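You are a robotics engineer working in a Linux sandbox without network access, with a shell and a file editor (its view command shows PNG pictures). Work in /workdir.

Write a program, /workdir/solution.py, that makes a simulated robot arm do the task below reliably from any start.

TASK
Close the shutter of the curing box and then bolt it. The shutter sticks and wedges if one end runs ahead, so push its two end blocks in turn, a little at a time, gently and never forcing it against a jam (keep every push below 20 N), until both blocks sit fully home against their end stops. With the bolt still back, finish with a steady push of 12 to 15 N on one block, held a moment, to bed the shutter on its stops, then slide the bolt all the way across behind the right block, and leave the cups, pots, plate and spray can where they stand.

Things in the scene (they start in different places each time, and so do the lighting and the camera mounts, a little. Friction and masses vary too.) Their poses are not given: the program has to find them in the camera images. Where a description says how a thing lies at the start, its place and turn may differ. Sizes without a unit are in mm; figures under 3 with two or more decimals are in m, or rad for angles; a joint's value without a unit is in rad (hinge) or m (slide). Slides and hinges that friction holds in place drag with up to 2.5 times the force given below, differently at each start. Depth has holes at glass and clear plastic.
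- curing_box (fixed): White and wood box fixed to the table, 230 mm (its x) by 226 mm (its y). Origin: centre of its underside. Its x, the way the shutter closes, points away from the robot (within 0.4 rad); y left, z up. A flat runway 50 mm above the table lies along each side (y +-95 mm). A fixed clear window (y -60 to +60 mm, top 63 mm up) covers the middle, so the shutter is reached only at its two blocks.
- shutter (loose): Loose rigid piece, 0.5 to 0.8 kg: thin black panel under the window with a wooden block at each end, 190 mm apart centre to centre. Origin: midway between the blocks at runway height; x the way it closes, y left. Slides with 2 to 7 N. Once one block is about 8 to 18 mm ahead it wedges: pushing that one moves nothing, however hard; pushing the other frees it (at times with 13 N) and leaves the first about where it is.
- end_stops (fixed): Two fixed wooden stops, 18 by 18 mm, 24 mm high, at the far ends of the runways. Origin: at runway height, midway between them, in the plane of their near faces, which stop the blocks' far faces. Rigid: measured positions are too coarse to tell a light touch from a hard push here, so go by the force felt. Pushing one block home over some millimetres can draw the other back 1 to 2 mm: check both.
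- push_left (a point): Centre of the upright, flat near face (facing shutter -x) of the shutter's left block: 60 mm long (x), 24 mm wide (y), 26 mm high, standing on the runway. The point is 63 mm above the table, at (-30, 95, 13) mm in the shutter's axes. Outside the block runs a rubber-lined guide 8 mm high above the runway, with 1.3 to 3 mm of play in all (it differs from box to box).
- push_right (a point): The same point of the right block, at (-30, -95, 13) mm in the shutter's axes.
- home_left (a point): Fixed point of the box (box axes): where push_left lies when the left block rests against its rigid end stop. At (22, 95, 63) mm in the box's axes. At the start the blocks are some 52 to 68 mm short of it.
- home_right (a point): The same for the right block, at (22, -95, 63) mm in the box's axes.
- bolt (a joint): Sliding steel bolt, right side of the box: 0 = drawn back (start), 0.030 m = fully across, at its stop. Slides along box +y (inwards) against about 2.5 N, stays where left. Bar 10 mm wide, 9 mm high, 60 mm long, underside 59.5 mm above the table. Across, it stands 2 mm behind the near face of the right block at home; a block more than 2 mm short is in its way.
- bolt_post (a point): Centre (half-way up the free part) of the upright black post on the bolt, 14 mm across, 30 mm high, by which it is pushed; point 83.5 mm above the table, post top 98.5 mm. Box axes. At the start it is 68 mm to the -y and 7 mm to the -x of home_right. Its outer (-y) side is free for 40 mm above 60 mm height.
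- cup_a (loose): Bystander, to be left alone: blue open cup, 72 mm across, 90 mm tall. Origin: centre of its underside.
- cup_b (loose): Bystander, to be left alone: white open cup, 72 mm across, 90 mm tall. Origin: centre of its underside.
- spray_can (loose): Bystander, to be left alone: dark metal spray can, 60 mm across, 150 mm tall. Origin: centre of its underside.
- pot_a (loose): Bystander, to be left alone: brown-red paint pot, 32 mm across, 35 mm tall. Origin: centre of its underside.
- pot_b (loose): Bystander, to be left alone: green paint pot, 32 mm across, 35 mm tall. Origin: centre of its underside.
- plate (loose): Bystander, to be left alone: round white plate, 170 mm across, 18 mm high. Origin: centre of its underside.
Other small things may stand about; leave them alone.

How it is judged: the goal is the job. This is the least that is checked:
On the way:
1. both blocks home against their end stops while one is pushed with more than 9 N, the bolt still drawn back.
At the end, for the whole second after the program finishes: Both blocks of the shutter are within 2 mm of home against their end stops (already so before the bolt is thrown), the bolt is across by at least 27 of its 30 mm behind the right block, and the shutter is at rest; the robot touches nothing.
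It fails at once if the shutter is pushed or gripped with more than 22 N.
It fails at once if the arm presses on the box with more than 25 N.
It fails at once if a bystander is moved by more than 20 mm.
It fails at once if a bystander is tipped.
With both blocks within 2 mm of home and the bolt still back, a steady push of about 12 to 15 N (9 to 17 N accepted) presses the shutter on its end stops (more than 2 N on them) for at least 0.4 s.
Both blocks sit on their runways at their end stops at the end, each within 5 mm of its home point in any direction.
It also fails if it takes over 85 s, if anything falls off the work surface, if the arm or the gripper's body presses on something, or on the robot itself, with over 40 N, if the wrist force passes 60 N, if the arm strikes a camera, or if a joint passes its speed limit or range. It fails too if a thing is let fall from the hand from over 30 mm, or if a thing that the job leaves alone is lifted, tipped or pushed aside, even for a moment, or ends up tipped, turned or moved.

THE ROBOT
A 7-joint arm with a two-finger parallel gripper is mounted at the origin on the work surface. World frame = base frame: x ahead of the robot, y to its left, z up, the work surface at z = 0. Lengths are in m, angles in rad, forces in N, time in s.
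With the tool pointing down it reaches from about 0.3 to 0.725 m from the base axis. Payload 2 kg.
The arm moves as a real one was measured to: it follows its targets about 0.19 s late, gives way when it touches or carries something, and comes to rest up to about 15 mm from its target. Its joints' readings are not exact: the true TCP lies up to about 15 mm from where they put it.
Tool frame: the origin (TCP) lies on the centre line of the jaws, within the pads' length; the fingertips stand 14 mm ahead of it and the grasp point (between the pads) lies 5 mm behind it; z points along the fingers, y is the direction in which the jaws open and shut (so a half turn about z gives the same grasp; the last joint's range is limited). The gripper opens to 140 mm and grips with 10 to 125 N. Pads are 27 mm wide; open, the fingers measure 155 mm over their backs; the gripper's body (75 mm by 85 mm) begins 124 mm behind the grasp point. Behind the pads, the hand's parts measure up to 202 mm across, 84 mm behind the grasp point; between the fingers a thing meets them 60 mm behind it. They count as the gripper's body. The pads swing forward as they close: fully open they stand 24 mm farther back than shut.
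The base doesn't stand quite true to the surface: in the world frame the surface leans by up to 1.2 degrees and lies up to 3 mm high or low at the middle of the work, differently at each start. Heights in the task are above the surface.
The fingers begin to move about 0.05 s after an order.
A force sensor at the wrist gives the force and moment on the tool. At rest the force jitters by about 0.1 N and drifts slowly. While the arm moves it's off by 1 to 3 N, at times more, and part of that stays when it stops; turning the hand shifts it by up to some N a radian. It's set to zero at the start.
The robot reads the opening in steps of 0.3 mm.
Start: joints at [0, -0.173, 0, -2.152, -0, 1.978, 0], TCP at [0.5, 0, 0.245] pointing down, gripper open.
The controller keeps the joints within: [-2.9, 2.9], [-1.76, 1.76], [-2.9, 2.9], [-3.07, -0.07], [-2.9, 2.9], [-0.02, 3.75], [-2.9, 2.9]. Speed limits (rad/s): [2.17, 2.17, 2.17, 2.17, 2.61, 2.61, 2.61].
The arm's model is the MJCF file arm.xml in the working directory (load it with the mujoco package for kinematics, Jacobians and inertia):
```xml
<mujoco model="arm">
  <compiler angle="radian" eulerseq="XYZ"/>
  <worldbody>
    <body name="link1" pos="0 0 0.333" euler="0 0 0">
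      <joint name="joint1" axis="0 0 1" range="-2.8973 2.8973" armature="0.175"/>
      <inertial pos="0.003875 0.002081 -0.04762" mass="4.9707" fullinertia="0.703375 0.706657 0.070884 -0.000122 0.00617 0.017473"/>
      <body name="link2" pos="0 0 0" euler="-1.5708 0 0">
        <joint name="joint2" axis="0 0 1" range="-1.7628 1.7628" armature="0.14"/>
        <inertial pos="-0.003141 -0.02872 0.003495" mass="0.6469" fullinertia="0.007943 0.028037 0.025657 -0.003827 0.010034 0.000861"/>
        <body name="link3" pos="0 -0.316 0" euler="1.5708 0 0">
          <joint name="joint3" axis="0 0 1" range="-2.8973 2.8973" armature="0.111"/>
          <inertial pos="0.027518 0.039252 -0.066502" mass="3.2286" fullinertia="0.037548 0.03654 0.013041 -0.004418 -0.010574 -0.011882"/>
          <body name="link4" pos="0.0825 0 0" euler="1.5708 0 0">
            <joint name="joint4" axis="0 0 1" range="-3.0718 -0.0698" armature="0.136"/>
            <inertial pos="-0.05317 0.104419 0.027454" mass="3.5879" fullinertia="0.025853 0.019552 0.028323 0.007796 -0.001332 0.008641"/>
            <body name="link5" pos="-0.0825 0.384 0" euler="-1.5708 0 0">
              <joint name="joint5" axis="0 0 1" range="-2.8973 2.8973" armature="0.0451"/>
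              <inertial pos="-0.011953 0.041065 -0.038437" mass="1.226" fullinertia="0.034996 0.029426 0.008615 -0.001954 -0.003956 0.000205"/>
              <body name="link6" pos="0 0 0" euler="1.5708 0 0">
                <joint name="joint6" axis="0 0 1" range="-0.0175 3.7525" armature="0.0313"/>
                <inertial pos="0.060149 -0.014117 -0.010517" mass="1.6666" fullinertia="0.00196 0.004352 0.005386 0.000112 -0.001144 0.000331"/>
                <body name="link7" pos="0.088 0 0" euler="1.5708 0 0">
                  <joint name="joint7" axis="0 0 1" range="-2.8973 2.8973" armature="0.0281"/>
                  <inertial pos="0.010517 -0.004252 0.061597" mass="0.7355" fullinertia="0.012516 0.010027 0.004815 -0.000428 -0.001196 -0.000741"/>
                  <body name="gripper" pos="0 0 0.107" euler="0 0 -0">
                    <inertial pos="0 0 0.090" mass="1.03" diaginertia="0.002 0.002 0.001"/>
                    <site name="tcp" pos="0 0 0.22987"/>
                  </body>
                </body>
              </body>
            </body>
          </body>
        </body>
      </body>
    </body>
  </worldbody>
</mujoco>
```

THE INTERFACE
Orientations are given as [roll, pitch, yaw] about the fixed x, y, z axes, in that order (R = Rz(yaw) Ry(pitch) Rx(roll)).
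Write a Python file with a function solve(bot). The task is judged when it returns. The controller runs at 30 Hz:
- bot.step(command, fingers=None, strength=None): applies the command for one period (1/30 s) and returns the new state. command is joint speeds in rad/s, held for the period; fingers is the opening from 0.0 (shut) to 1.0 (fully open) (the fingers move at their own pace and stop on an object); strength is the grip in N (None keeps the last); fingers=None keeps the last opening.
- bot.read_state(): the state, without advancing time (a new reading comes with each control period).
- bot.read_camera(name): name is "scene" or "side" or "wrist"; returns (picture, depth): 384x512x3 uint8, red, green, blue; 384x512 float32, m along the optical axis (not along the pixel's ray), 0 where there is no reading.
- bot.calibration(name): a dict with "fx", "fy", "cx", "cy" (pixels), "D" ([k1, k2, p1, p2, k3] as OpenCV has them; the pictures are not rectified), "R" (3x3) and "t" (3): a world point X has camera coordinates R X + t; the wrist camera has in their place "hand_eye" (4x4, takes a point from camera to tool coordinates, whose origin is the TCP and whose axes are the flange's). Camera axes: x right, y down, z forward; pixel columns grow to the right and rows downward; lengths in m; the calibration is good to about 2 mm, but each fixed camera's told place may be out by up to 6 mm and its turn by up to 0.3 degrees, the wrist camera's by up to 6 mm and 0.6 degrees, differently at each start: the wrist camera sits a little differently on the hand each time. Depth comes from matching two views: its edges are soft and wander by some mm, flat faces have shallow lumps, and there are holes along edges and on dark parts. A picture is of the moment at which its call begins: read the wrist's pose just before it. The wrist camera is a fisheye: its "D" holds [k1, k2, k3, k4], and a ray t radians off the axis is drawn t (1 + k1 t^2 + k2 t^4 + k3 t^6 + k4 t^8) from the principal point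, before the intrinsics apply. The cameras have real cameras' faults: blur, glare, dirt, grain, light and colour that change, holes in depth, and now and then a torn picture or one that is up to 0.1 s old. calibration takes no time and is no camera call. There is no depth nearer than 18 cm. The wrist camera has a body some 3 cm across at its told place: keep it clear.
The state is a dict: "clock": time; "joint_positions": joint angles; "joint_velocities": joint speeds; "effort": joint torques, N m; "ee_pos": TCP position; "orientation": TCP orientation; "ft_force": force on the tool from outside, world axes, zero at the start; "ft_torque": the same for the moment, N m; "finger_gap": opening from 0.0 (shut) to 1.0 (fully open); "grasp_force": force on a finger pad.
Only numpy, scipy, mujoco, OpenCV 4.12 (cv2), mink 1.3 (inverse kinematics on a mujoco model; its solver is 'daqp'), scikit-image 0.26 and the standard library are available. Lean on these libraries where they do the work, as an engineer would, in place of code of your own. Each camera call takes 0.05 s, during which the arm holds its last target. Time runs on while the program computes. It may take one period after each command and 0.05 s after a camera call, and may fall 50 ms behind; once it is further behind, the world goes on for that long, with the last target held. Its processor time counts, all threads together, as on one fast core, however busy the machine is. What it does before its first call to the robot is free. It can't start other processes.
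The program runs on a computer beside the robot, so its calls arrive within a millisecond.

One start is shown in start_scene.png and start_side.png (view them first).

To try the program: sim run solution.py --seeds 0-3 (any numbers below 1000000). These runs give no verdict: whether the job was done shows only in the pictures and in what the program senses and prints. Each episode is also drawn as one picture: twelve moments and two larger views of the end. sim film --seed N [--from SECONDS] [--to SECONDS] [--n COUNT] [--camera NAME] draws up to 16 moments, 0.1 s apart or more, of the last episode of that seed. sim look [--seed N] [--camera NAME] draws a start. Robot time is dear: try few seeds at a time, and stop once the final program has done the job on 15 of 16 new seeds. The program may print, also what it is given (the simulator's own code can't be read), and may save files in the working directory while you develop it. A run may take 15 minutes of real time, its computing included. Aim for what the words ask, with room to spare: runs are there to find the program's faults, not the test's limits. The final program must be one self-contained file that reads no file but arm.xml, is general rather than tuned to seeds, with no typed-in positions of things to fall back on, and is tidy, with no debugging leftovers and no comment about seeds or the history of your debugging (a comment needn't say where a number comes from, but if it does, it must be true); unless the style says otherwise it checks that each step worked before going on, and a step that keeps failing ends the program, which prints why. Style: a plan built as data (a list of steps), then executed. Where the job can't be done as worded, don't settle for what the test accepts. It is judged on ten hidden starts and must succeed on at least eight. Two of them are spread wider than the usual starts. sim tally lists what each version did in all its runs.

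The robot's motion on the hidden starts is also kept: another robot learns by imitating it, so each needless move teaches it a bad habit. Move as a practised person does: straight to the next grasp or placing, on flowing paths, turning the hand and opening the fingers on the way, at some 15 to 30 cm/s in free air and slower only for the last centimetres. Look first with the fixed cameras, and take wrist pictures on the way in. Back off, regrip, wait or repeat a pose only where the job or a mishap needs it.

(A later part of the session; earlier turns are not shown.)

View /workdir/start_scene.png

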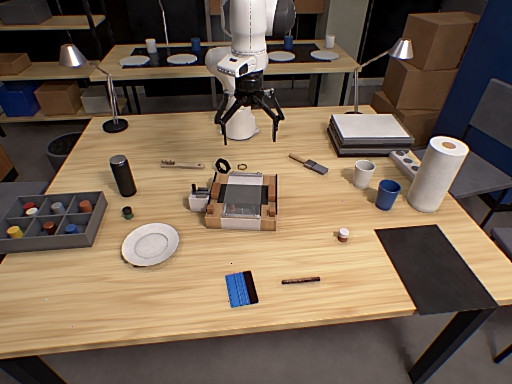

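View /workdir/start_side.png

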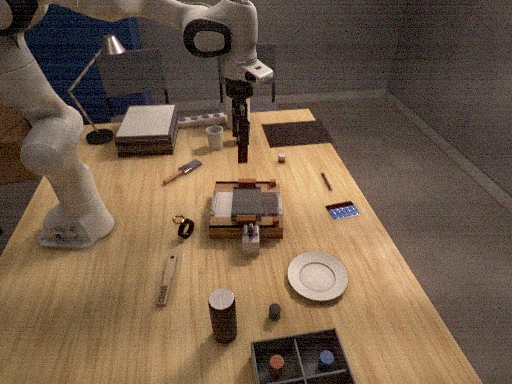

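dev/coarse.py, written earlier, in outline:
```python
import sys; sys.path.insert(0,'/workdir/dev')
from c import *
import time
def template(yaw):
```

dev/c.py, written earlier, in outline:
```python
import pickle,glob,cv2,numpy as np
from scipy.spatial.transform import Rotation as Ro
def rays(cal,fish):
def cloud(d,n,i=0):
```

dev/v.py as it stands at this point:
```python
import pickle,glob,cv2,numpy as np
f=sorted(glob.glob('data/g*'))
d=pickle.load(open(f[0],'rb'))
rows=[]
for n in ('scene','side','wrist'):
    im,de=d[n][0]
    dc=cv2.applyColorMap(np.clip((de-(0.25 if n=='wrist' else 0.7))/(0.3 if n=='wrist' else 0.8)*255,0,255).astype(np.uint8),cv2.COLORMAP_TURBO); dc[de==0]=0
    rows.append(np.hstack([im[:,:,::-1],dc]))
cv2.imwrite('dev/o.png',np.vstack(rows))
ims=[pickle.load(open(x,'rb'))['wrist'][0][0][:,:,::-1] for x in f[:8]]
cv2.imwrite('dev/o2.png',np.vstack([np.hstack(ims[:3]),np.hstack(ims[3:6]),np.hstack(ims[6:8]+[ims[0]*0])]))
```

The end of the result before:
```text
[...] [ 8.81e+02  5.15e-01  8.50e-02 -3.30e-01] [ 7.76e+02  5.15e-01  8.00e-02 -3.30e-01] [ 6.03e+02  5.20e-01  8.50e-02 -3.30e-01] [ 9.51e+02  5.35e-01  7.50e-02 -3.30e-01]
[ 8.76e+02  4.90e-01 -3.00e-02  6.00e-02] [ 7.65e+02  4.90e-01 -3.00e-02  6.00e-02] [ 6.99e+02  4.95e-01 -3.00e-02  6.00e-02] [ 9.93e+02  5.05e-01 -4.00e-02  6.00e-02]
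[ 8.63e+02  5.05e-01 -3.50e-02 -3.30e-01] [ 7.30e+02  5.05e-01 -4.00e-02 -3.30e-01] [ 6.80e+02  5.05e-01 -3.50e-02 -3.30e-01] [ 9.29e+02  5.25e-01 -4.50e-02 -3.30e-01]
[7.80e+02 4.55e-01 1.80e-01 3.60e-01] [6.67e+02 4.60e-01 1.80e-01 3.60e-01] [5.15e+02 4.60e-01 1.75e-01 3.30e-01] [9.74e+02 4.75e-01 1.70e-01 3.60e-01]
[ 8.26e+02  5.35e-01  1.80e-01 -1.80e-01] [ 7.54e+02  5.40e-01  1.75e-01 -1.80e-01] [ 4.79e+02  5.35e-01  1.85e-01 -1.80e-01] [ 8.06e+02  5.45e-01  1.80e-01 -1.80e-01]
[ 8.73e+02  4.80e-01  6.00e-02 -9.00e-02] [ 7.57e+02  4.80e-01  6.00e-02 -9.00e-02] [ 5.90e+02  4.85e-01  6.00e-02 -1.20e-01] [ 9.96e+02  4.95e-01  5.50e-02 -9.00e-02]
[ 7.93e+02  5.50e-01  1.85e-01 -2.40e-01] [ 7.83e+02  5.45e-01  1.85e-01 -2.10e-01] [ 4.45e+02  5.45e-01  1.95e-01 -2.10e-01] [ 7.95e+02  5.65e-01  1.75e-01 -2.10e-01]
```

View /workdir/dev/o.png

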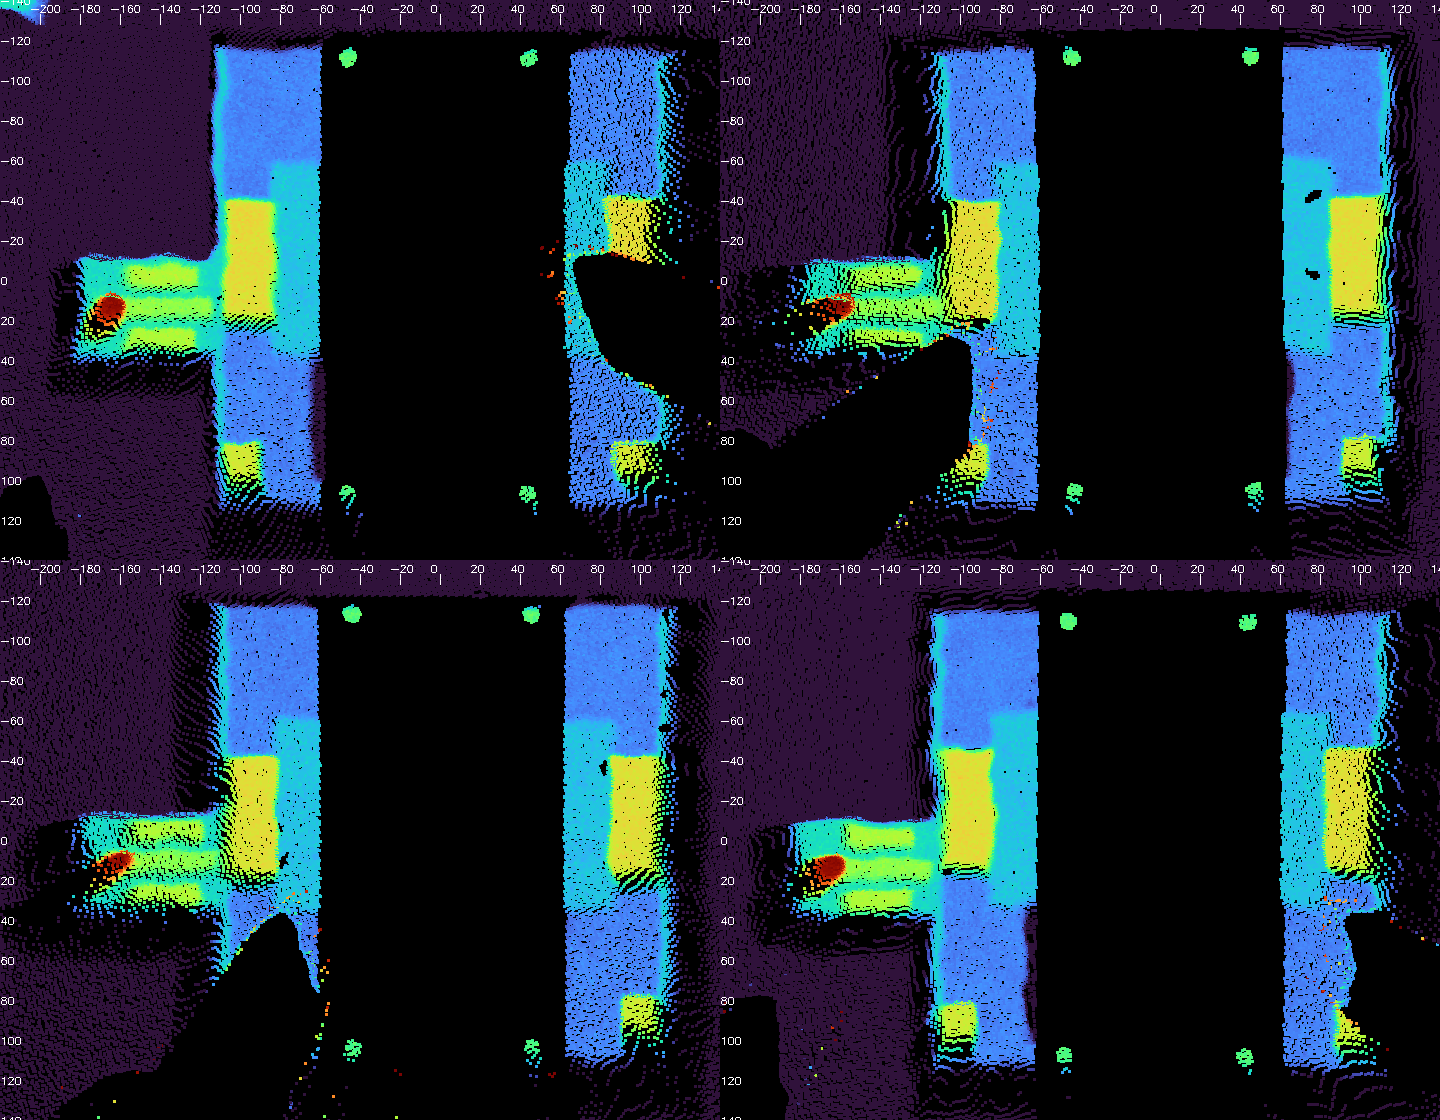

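```bash
cd /workdir; cat > dev/exp1.py <<'E'
import sys; sys.path.insert(0,'/workdir/dev')
from coarse import *
import mujoco,mink,os
m=mujoco.MjModel.from_xml_path('/workdir/arm.xml')
def solve(bot):
    d={'state':bot.read_state()}
    for n in ('scene','side'):
        d[n]=[bot.read_camera(n)]; d[n+'_cal']=bot.calibration(n)
    d['wrist_cal']=bot.calibration('wrist')
    _,bx,by,yaw=coarse(d); d['box']=(bx,by,yaw)
    Rb=Ro.from_euler('z',yaw).as_matrix(); o=np.array([bx,by,0])
    st=bot.read_state(); cfg=mink.Configuration(m); cfg.update(st['joint_positions'])
    task=mink.FrameTask('tcp','site',1.,1.); post=mink.PostureTask(m,1e-2); post.set_target(cfg.q.copy())
    cur=[st['ee_pos'].copy(),0.]; log=[];shots=[]
    def step(p,y):
        task.set_target(mink.SE3.from_rotation_and_translation(mink.SO3.from_rpy_radians(np.pi,0,y),p))
        v=mink.solve_ik(cfg,[task,post],1/30,'daqp',1e-6); cfg.integrate_inplace(v,1/30)
        s=bot.step(v,fingers=0.,strength=40); log.append(dict(s,pd=p.copy(),qc=cfg.q.copy()))
    def go(b,T,hold=.7,shot=True):
        p=o+Rb@np.array(b); p0,y0=cur; n=int(T*30)
        for i in range(1,n+1):
            u=i/n; u=u**3*(10-15*u+6*u*u); step(p0+(p-p0)*u,y0+(yaw-y0)*u)
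        cur[:]=p,yaw
        for i in range(int(hold*30)): step(p,yaw)
        if shot:
            s=bot.read_state(); shots.append((s,bot.read_camera('wrist')))
    go([-.03,0,.21],1.2,1.)
    go([-.07,.095,.125],1.2,1.)
    go([-.07,-.095,.125],1.3,1.)
    go([-.05,-.095,.125],1.5,1.,False)
    go([-.08,-.095,.125],1.5,1.,False)
    go([-.08,-.095,.11],1.,1.)
    go([-.07,.095,.11],1.3,1.)
    go([0.0,.095,.13],1.3,1.)
    go([0.0,-.095,.14],1.3,1.)
    d['log']=log;d['shots']=shots
    pickle.dump(d,open('/workdir/data/e1_%.3f_%.3f.pkl'%(bx,by),'wb'))
E
sim run dev/exp1.py --seeds 1-2; ls data pics; python -c "import matplotlib; print(matplotlib.__version__)"
```

```text
seed 1: ran (22.47 s, 0.12 s of it while the program computed)
  peaks (forces smoothed over 0.04 s; joint_speed as a share of its limit): {'wrist_N': 1.49, 'joint_speed': 0.22}
seed 2: ran (22.46 s, 0.11 s of it while the program computed)
  peaks (forces smoothed over 0.04 s; joint_speed as a share of its limit): {'wrist_N': 1.41, 'joint_speed': 0.3}
seed 1 drawn, picture: /workdir/pics/film_10_1.png
seed 2 drawn, picture: /workdir/pics/film_10_2.png
2 run
data:
e1_0.460_0.180.pkl
e1_0.515_0.085.pkl
g0_55360.pkl
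g1_69388.pkl
g2_69658.pkl
g3_69710.pkl
g4_69724.pkl
g5_75025.pkl
g6_75060.pkl
g7_75099.pkl

pics:
film_10_1.png
film_10_2.png
Traceback (most recent call last):
  File "<string>", line 1, in <module>
    import matplotlib; print(matplotlib.__version__)
    ^^^^^^^^^^^^^^^^^
ModuleNotFoundError: No module named 'matplotlib'
```

```bash
cd /workdir; cat > dev/plot.py <<'E'
import numpy as np,cv2
COL=[(0,0,220),(0,160,0),(220,0,0),(0,160,220),(200,0,200),(120,120,0),(0,0,0)]
def plot(t,panels,fn,W=1500,H=230):
    out=[]
    for name,Y in panels:
        Y=np.array(Y,float).reshape(len(t),-1);I=np.full((H,W,3),255,np.uint8);lo,hi=np.nanmin(Y),np.nanmax(Y);hi+=1e-9
        fx=lambda a:(50+(a-t[0])/(t[-1]-t[0])*(W-60));fy=lambda a:H-12-(a-lo)/(hi-lo)*(H-24)
        st=10**np.floor(np.log10((hi-lo)/2));st*=1 if (hi-lo)/st<10 else 2; st/=2 if (hi-lo)/st<4 else 1
        for v in np.arange(np.ceil(lo/st),hi/st)*st: cv2.line(I,(50,int(fy(v))),(W,int(fy(v))),(220,)*3);cv2.putText(I,'%g'%round(v,5),(0,int(fy(v))+4),0,.4,(0,0,0))
        for v in np.arange(np.ceil(t[0]),t[-1]): cv2.line(I,(int(fx(v)),0),(int(fx(v)),H),(220,)*3);cv2.putText(I,'%g'%v,(int(fx(v)),H-2),0,.35,(0,0,0))
        for k in range(Y.shape[1]): cv2.polylines(I,[np.int32(np.c_[fx(np.array(t)),fy(Y[:,k])])],False,COL[k%7],1,cv2.LINE_AA)
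        cv2.putText(I,name,(60,14),0,.5,(0,0,0));out.append(I)
    cv2.imwrite(fn,np.vstack(out))
E
cat > dev/a1.py <<'E'
import sys; sys.path.insert(0,'/workdir/dev')
from c import *; from plot import plot
d=pickle.load(open('data/e1_0.515_0.085.pkl','rb'));L=d['log'];g=lambda k:np.array([s[k] for s in L])
Rb=Ro.from_euler('z',d['box'][2]).as_matrix();o=np.r_[d['box'][:2],0]
t=g('clock');p=(g('ee_pos')-o)@Rb*1e3;pd=(g('pd')-o)@Rb*1e3
pdl=np.vstack([pd[:1].repeat(5,0),pd[:-5]]);qc=g('qc');qcl=np.vstack([qc[:1].repeat(5,0),qc[:-5]])
plot(t,[('pos',np.c_[p,pd]),('err vs delayed',p-pdl),('qerr',(g('joint_positions')-qcl)*1e3),('force',g('ft_force')@Rb),('gap',g('finger_gap'))],'dev/o.png')
ims=[]
for s,(im,de) in d['shots'][:6]:
    dc=cv2.applyColorMap(np.clip((de-.17)/.2*255,0,255).astype(np.uint8),cv2.COLORMAP_TURBO); dc[de==0]=0
    ims.append(np.vstack([im[:,:,::-1],dc]))
cv2.imwrite('dev/o2.png',np.vstack([np.hstack(ims[:3]),np.hstack(ims[3:])]))
for f in glob.glob('data/e1*'):
  d=pickle.load(open(f,'rb'));print(d['box'],plane(cloud(d,'scene')[0]),plane(cloud(d,'side')[0]))
  for s,sh in d['shots']:
    e=dict(d,state=s,wrist=[sh]);c,sd=plane(cloud(e,'wrist')[0]);print(s['ee_pos'].round(3),c.round(4),(c@np.r_[d['box'][:2],1]).round(4),sd.round(4))
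E
python dev/a1.py
```

View /workdir/dev/o.png

View /workdir/dev/o2.png

```text
(np.float64(0.45999999999999996), np.float64(0.17999999999999994), np.float64(0.3600000000000009)) (array([-0.01447709, -0.00021661,  0.00698671]), np.float64(0.001563079691393271)) (array([-0.01620664, -0.00430782,  0.00688253]), np.float64(0.001598456919458982))
[0.436 0.167 0.21 ] [0.0121 0.0017 0.0033] 0.0091 0.0009
[0.364 0.239 0.128] [0.0108 0.0068 0.0041] 0.0103 0.0008
[0.425 0.069 0.126] [ 0.0119 -0.002   0.0037] 0.0088 0.0008
[0.418 0.067 0.114] [ 0.0119 -0.0018  0.0038] 0.009 0.0008
[0.36  0.236 0.112] [0.0107 0.007  0.0043] 0.0104 0.0008
[0.428 0.273 0.13 ] [0.0116 0.0058 0.0025] 0.0089 0.0008
[0.499 0.095 0.137] [ 0.0127 -0.0023  0.0021] 0.0075 0.0008
(np.float64(0.515), np.float64(0.08499999999999996), np.float64(-0.32999999999999974)) (array([ 0.00465493,  0.01928146, -0.00393913]), np.float64(0.0015675054710371451)) (array([ 0.00939131,  0.01327487, -0.00412843]), np.float64(0.0016082271355306282))
[0.486 0.089 0.214] [ 0.0312  0.0163 -0.0118] 0.0057 0.0009
[0.477 0.196 0.126] [ 0.0311  0.0211 -0.0126] 0.0052 0.0008
[0.42  0.015 0.125] [ 0.0303  0.0145 -0.0099] 0.0069 0.0008
[0.408 0.015 0.114] [ 0.0302  0.0148 -0.0096] 0.0073 0.0008
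[0.481 0.2   0.11 ] [ 0.0309  0.0212 -0.0124] 0.0053 0.0008
[0.547 0.178 0.13 ] [ 0.0317  0.0188 -0.0136] 0.0043 0.0008
[ 0.49  -0.007  0.139] [ 0.0305  0.0125 -0.0113] 0.0055 0.0008
```

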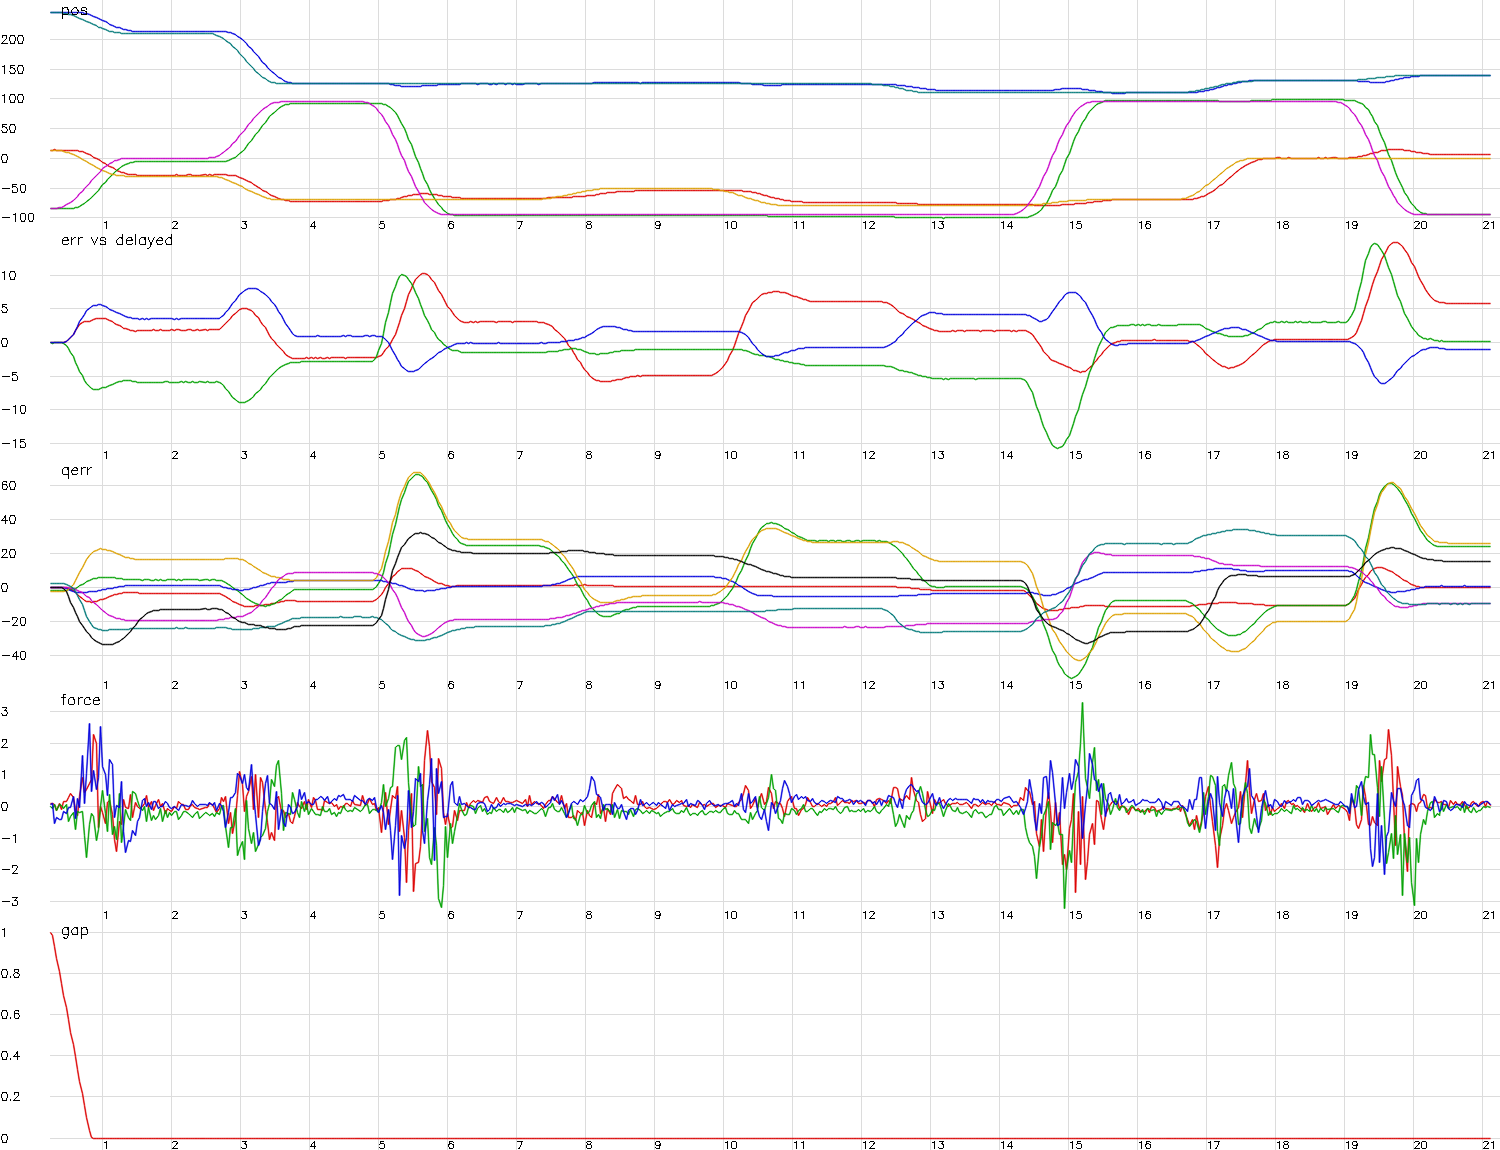

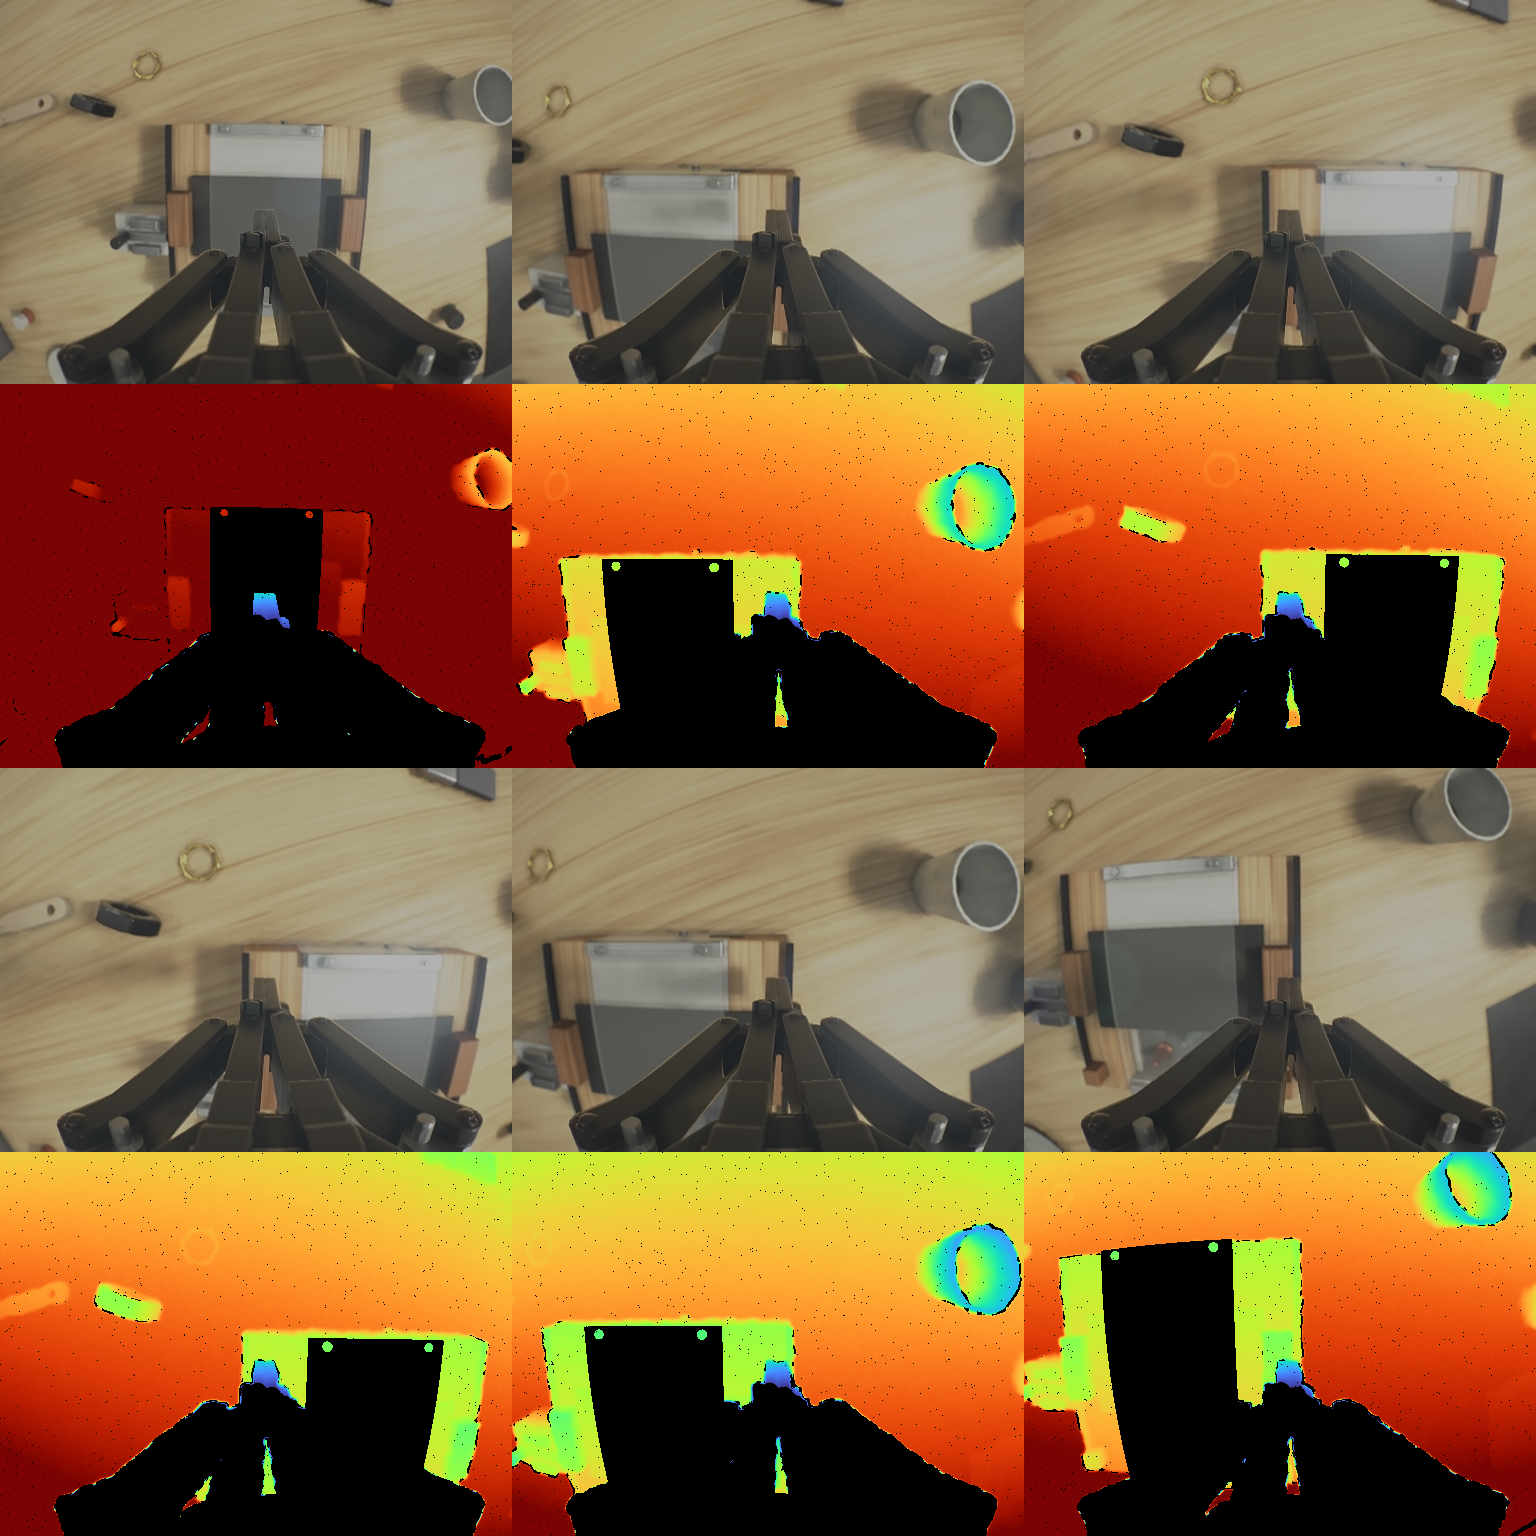

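```bash
cd /workdir; cat > dev/a2.py <<'E'
import sys; sys.path.insert(0,'/workdir/dev')
from c import *; from plot import plot
import mujoco
np.set_printoptions(suppress=True,linewidth=160,precision=4)
m=mujoco.MjModel.from_xml_path('arm.xml');md=mujoco.MjData(m)
for f in sorted(glob.glob('data/e1*')):
  d=pickle.load(open(f,'rb'));L=d['log'];g=lambda k:np.array([s[k] for s in L])
  q=g('joint_positions');qc=g('qc');v=g('joint_velocities');t=g('clock');tau=g('effort')
  acc=np.gradient(v,axis=0)*30
  G=[]
  for a in q: md.qpos[:]=a;md.qvel[:]=0;mujoco.mj_forward(m,md);G.append(md.qfrc_bias.copy())
  tau=tau-np.array(G)
  print(f,np.unique(np.diff(t).round(3)))
  for j in range(7):
    r=[]
    for dl in (0,.5,1,1.5,2,3):
      e=np.interp(np.arange(len(t))-dl,np.arange(len(t)),qc[:,j])-q[:,j];k=abs(v[:,j])>.015
      A=np.c_[v[:,j],np.sign(v[:,j]),acc[:,j],np.ones(len(t))];c=np.linalg.lstsq(A[k],e[k],rcond=None)[0];
      B=np.c_[e,v[:,j],np.ones(len(t))];b=np.linalg.lstsq(B,tau[:,j],rcond=None)[0]
      r.append(((e-A@c)[k].std().round(4),dl,c,b,(tau[:,j]-B@b).std().round(2)))
    print(j,*min(r,key=lambda x:x[0]),'|',r[2][2])
  cal=d['wrist_cal'];Ry=rays(cal,True)
  for s,(im,de) in d['shots']:
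    P=(Ry*de[...,None])[de>0]@cal['hand_eye'][:3,:3].T+cal['hand_eye'][:3,3];P*=1e3
    P=P[(abs(P[:,0])<30)&(abs(P[:,1])<20)&(P[:,2]<26)&(P[:,2]>-30)]
    print(len(P),[ (z,np.median(P[k,0]).round(1),np.percentile(P[k,1],[3,97]).round(1),k.sum()) for z in range(-20,26,5) for k in [abs(P[:,2]-z)<2.5] if k.sum()>5][-5:].__repr__().replace('np.float64','').replace('np.int64','').replace('array',''))
plot(t,[('j%d'%j,np.c_[(qc-q)[:,j],v[:,j]*.15]) for j in range(7)],'dev/o.png',H=200)
im,de=d['shots'][1][1]
dc=cv2.applyColorMap(np.clip((de-.18)/.1*255,0,255).astype(np.uint8),cv2.COLORMAP_TURBO); dc[de==0]=0
cv2.imwrite('dev/o2.png',cv2.resize(np.hstack([im[190:260,230:310,::-1],dc[190:260,230:310]]),None,fx=9,fy=9,interpolation=0))
E
python dev/a2.py
```

View /workdir/dev/o.png

View /workdir/dev/o2.png

```text
data/e1_0.460_0.180.pkl [0.033 0.083]
0 0.0013 1.5 [0.1159 0.0053 0.0133 0.0022] [142.7645 -16.3304  -0.2146] 0.39 | [0.1281 0.0058 0.0152 0.0022]
1 0.0023 2 [ 0.1951  0.0193  0.0188 -0.0078] [44.9595 -7.5352  0.6725] 0.25 | [ 0.2204  0.0193  0.0253 -0.0075]
2 0.0018 3 [ 0.0713  0.001   0.0044 -0.0007] [136.3554  -7.0814   0.0223] 0.56 | [ 0.1283  0.0023  0.011  -0.0007]
3 0.006 3 [ 0.1471  0.015   0.0062 -0.0077] [43.5238 -5.4583 -0.2967] 0.3 | [ 0.2008  0.0163  0.0173 -0.0075]
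4 0.0033 0 [0.1563 0.0176 0.0075 0.0019] [48.6913 -7.072   0.013 ] 0.16 | [0.1292 0.0175 0.0038 0.0019]
5 0.0025 3 [ 0.083   0.0268  0.0019 -0.0042] [29.9027 -2.7204 -0.1592] 0.13 | [ 0.1466  0.0268  0.0088 -0.0042]
6 0.0031 0 [0.1578 0.0174 0.016  0.0024] [13.5728 -1.8865 -0.0941] 0.19 | [0.132  0.0162 0.0117 0.0026]
488 [(-10, (-10.1), ([-2.2, 11.5]), (49)), (-5, (-10.1), ([-2. , 11.5]), (57)), (0, (-10.1), ([-2. , 11.8]), (43)), (5, (-10.1), ([-2. , 11.8]), (56)), (10, (-10.5), ([-1.8, 11. ]), (35))]
535 [(5, (-9.9), ([-18.3,  13.3]), (50)), (10, (-9.2), ([-13.5,  14.8]), (28)), (15, (-8.4), ([-8.3, 17.6]), (16)), (20, (-5.8), ([-14.3,  14.2]), (19)), (25, (3.2), ([-14.2,  15.5]), (12))]
500 [(5, (-10.0), ([-9.6, 12.3]), (44)), (10, (-9.2), ([-0.9, 12.7]), (18)), (15, (-8.4), ([-10.9,  13.3]), (18)), (20, (-2.0), ([-4.3, 17.3]), (12)), (25, (-1.4), ([-15. ,  13.9]), (22))]
496 [(5, (-9.8), ([-5. , 12.2]), (45)), (10, (-9.1), ([-14.3,  13.3]), (27)), (15, (-8.1), ([-8.3, 13.3]), (18)), (20, (-1.8), ([-15.3,  14.6]), (19)), (25, (-6.6), ([-1.3,  6.7]), (6))]
508 [(5, (-9.9), ([-10.4,  11.6]), (39)), (10, (-8.1), ([-11.8,  12.5]), (36)), (15, (-1.9), ([-15.5,  12.6]), (16)), (20, (-7.2), ([-11. ,  16.5]), (29)), (25, (0.6), ([-10.8,  16.1]), (16))]
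543 [(5, (-9.9), ([-7.9, 12.6]), (48)), (10, (-9.2), ([-5.4, 14.7]), (29)), (15, (-5.8), ([-4.7, 16.9]), (30)), (20, (-6.9), ([-14.6,  16.9]), (13)), (25, (-6.3), ([-2.5, 17.9]), (14))]
462 [(5, (-9.8), ([-7.9, 13.1]), (34)), (10, (-9.2), ([-5.6, 12.4]), (26)), (15, (-8.2), ([ 1.4, 14.1]), (14)), (20, (-7.0), ([-4.1, 15.5]), (24)), (25, (-4.3), ([-2.2, 14.2]), (7))]
data/e1_0.515_0.085.pkl [0.033 0.083]
0 0.0019 3 [0.0868 0.0039 0.0056 0.0024] [89.8526 -5.8077 -0.3938] 0.53 | [0.1398 0.0058 0.0127 0.0021]
1 0.0074 2 [ 0.1846  0.0157  0.0148 -0.0107] [47.2837 -7.5177  0.3031] 0.33 | [ 0.2085  0.0169  0.0211 -0.0108]
2 0.0036 0 [ 0.1281  0.0054  0.0157 -0.001 ] [77.9418 -7.8186 -0.2399] 0.42 | [ 0.1028  0.0049  0.0115 -0.0009]
3 0.0071 3 [ 0.1603  0.0134  0.0035 -0.0058] [40.4036 -5.5276 -0.6466] 0.35 | [ 0.2183  0.0145  0.0149 -0.0054]
4 0.0021 0 [0.0945 0.0186 0.0139 0.0012] [41.6553 -0.187   0.0382] 0.18 | [0.0703 0.0189 0.0111 0.0013]
5 0.0038 3 [ 0.0686  0.0278  0.0035 -0.0042] [29.1018 -2.1517 -0.23  ] 0.15 | [ 0.1319  0.0277  0.0103 -0.0043]
6 0.0043 3 [0.0912 0.0149 0.0006 0.0021] [17.2198 -1.3448 -0.0295] 0.1 | [0.151  0.0168 0.0085 0.0024]
535 [(-10, (-9.2), ([-7.2,  6.6]), (46)), (-5, (-8.9), ([-7.1,  6.8]), (52)), (0, (-8.8), ([-7.4,  6.1]), (39)), (5, (-8.8), ([-7.1,  6.2]), (46)), (10, (-8.9), ([-7.,  6.]), (48))]
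592 [(5, (-8.5), ([-15.7,   6.7]), (46)), (10, (-8.1), ([-11. ,   6.4]), (29)), (15, (-7.2), ([-11.7,   6.6]), (18)), (20, (-4.6), ([-15.7,  17.4]), (19)), (25, (12.2), ([-17. ,  17.6]), (15))]
571 [(5, (-8.4), ([-15. ,   6.7]), (43)), (10, (-8.2), ([-8.4,  6.9]), (29)), (15, (-7.1), ([-15.3,   6.3]), (18)), (20, (-5.0), ([-15.8,  12.6]), (16)), (25, (2.9), ([-19.2,  17.6]), (15))]
585 [(0, (-8.8), ([-17.5,   5.9]), (48)), (5, (-8.7), ([-16.7,   5.3]), (47)), (10, (-8.5), ([-12.6,   5.7]), (27)), (15, (-7.3), ([-16.7,   5.6]), (22)), (20, (-4.8), ([-18.7,   5.6]), (19))]
585 [(5, (-8.2), ([-8.7, 16.4]), (59)), (10, (-7.8), ([-9.6, 17. ]), (31)), (15, (-7.0), ([-9.1, 17. ]), (29)), (20, (-5.7), ([-13.2,  17.1]), (21)), (25, (4.5), ([-15.5,  17. ]), (9))]
567 [(5, (-8.5), ([-7.7,  6. ]), (47)), (10, (-8.4), ([-8.2,  7.6]), (32)), (15, (-7.6), ([-13.7,  12.8]), (27)), (20, (-2.3), ([-9.5, 17.2]), (23)), (25, (9.1), ([-19.8,  17.5]), (13))]
538 [(5, (-8.7), ([-13.7,   6.6]), (47)), (10, (-8.3), ([-9.9,  8.1]), (30)), (15, (-7.4), ([-7.2, 10.6]), (17)), (20, (-6.3), ([-8.9,  9.4]), (15)), (25, (-1.5), ([-2.6, 13.1]), (6))]
```

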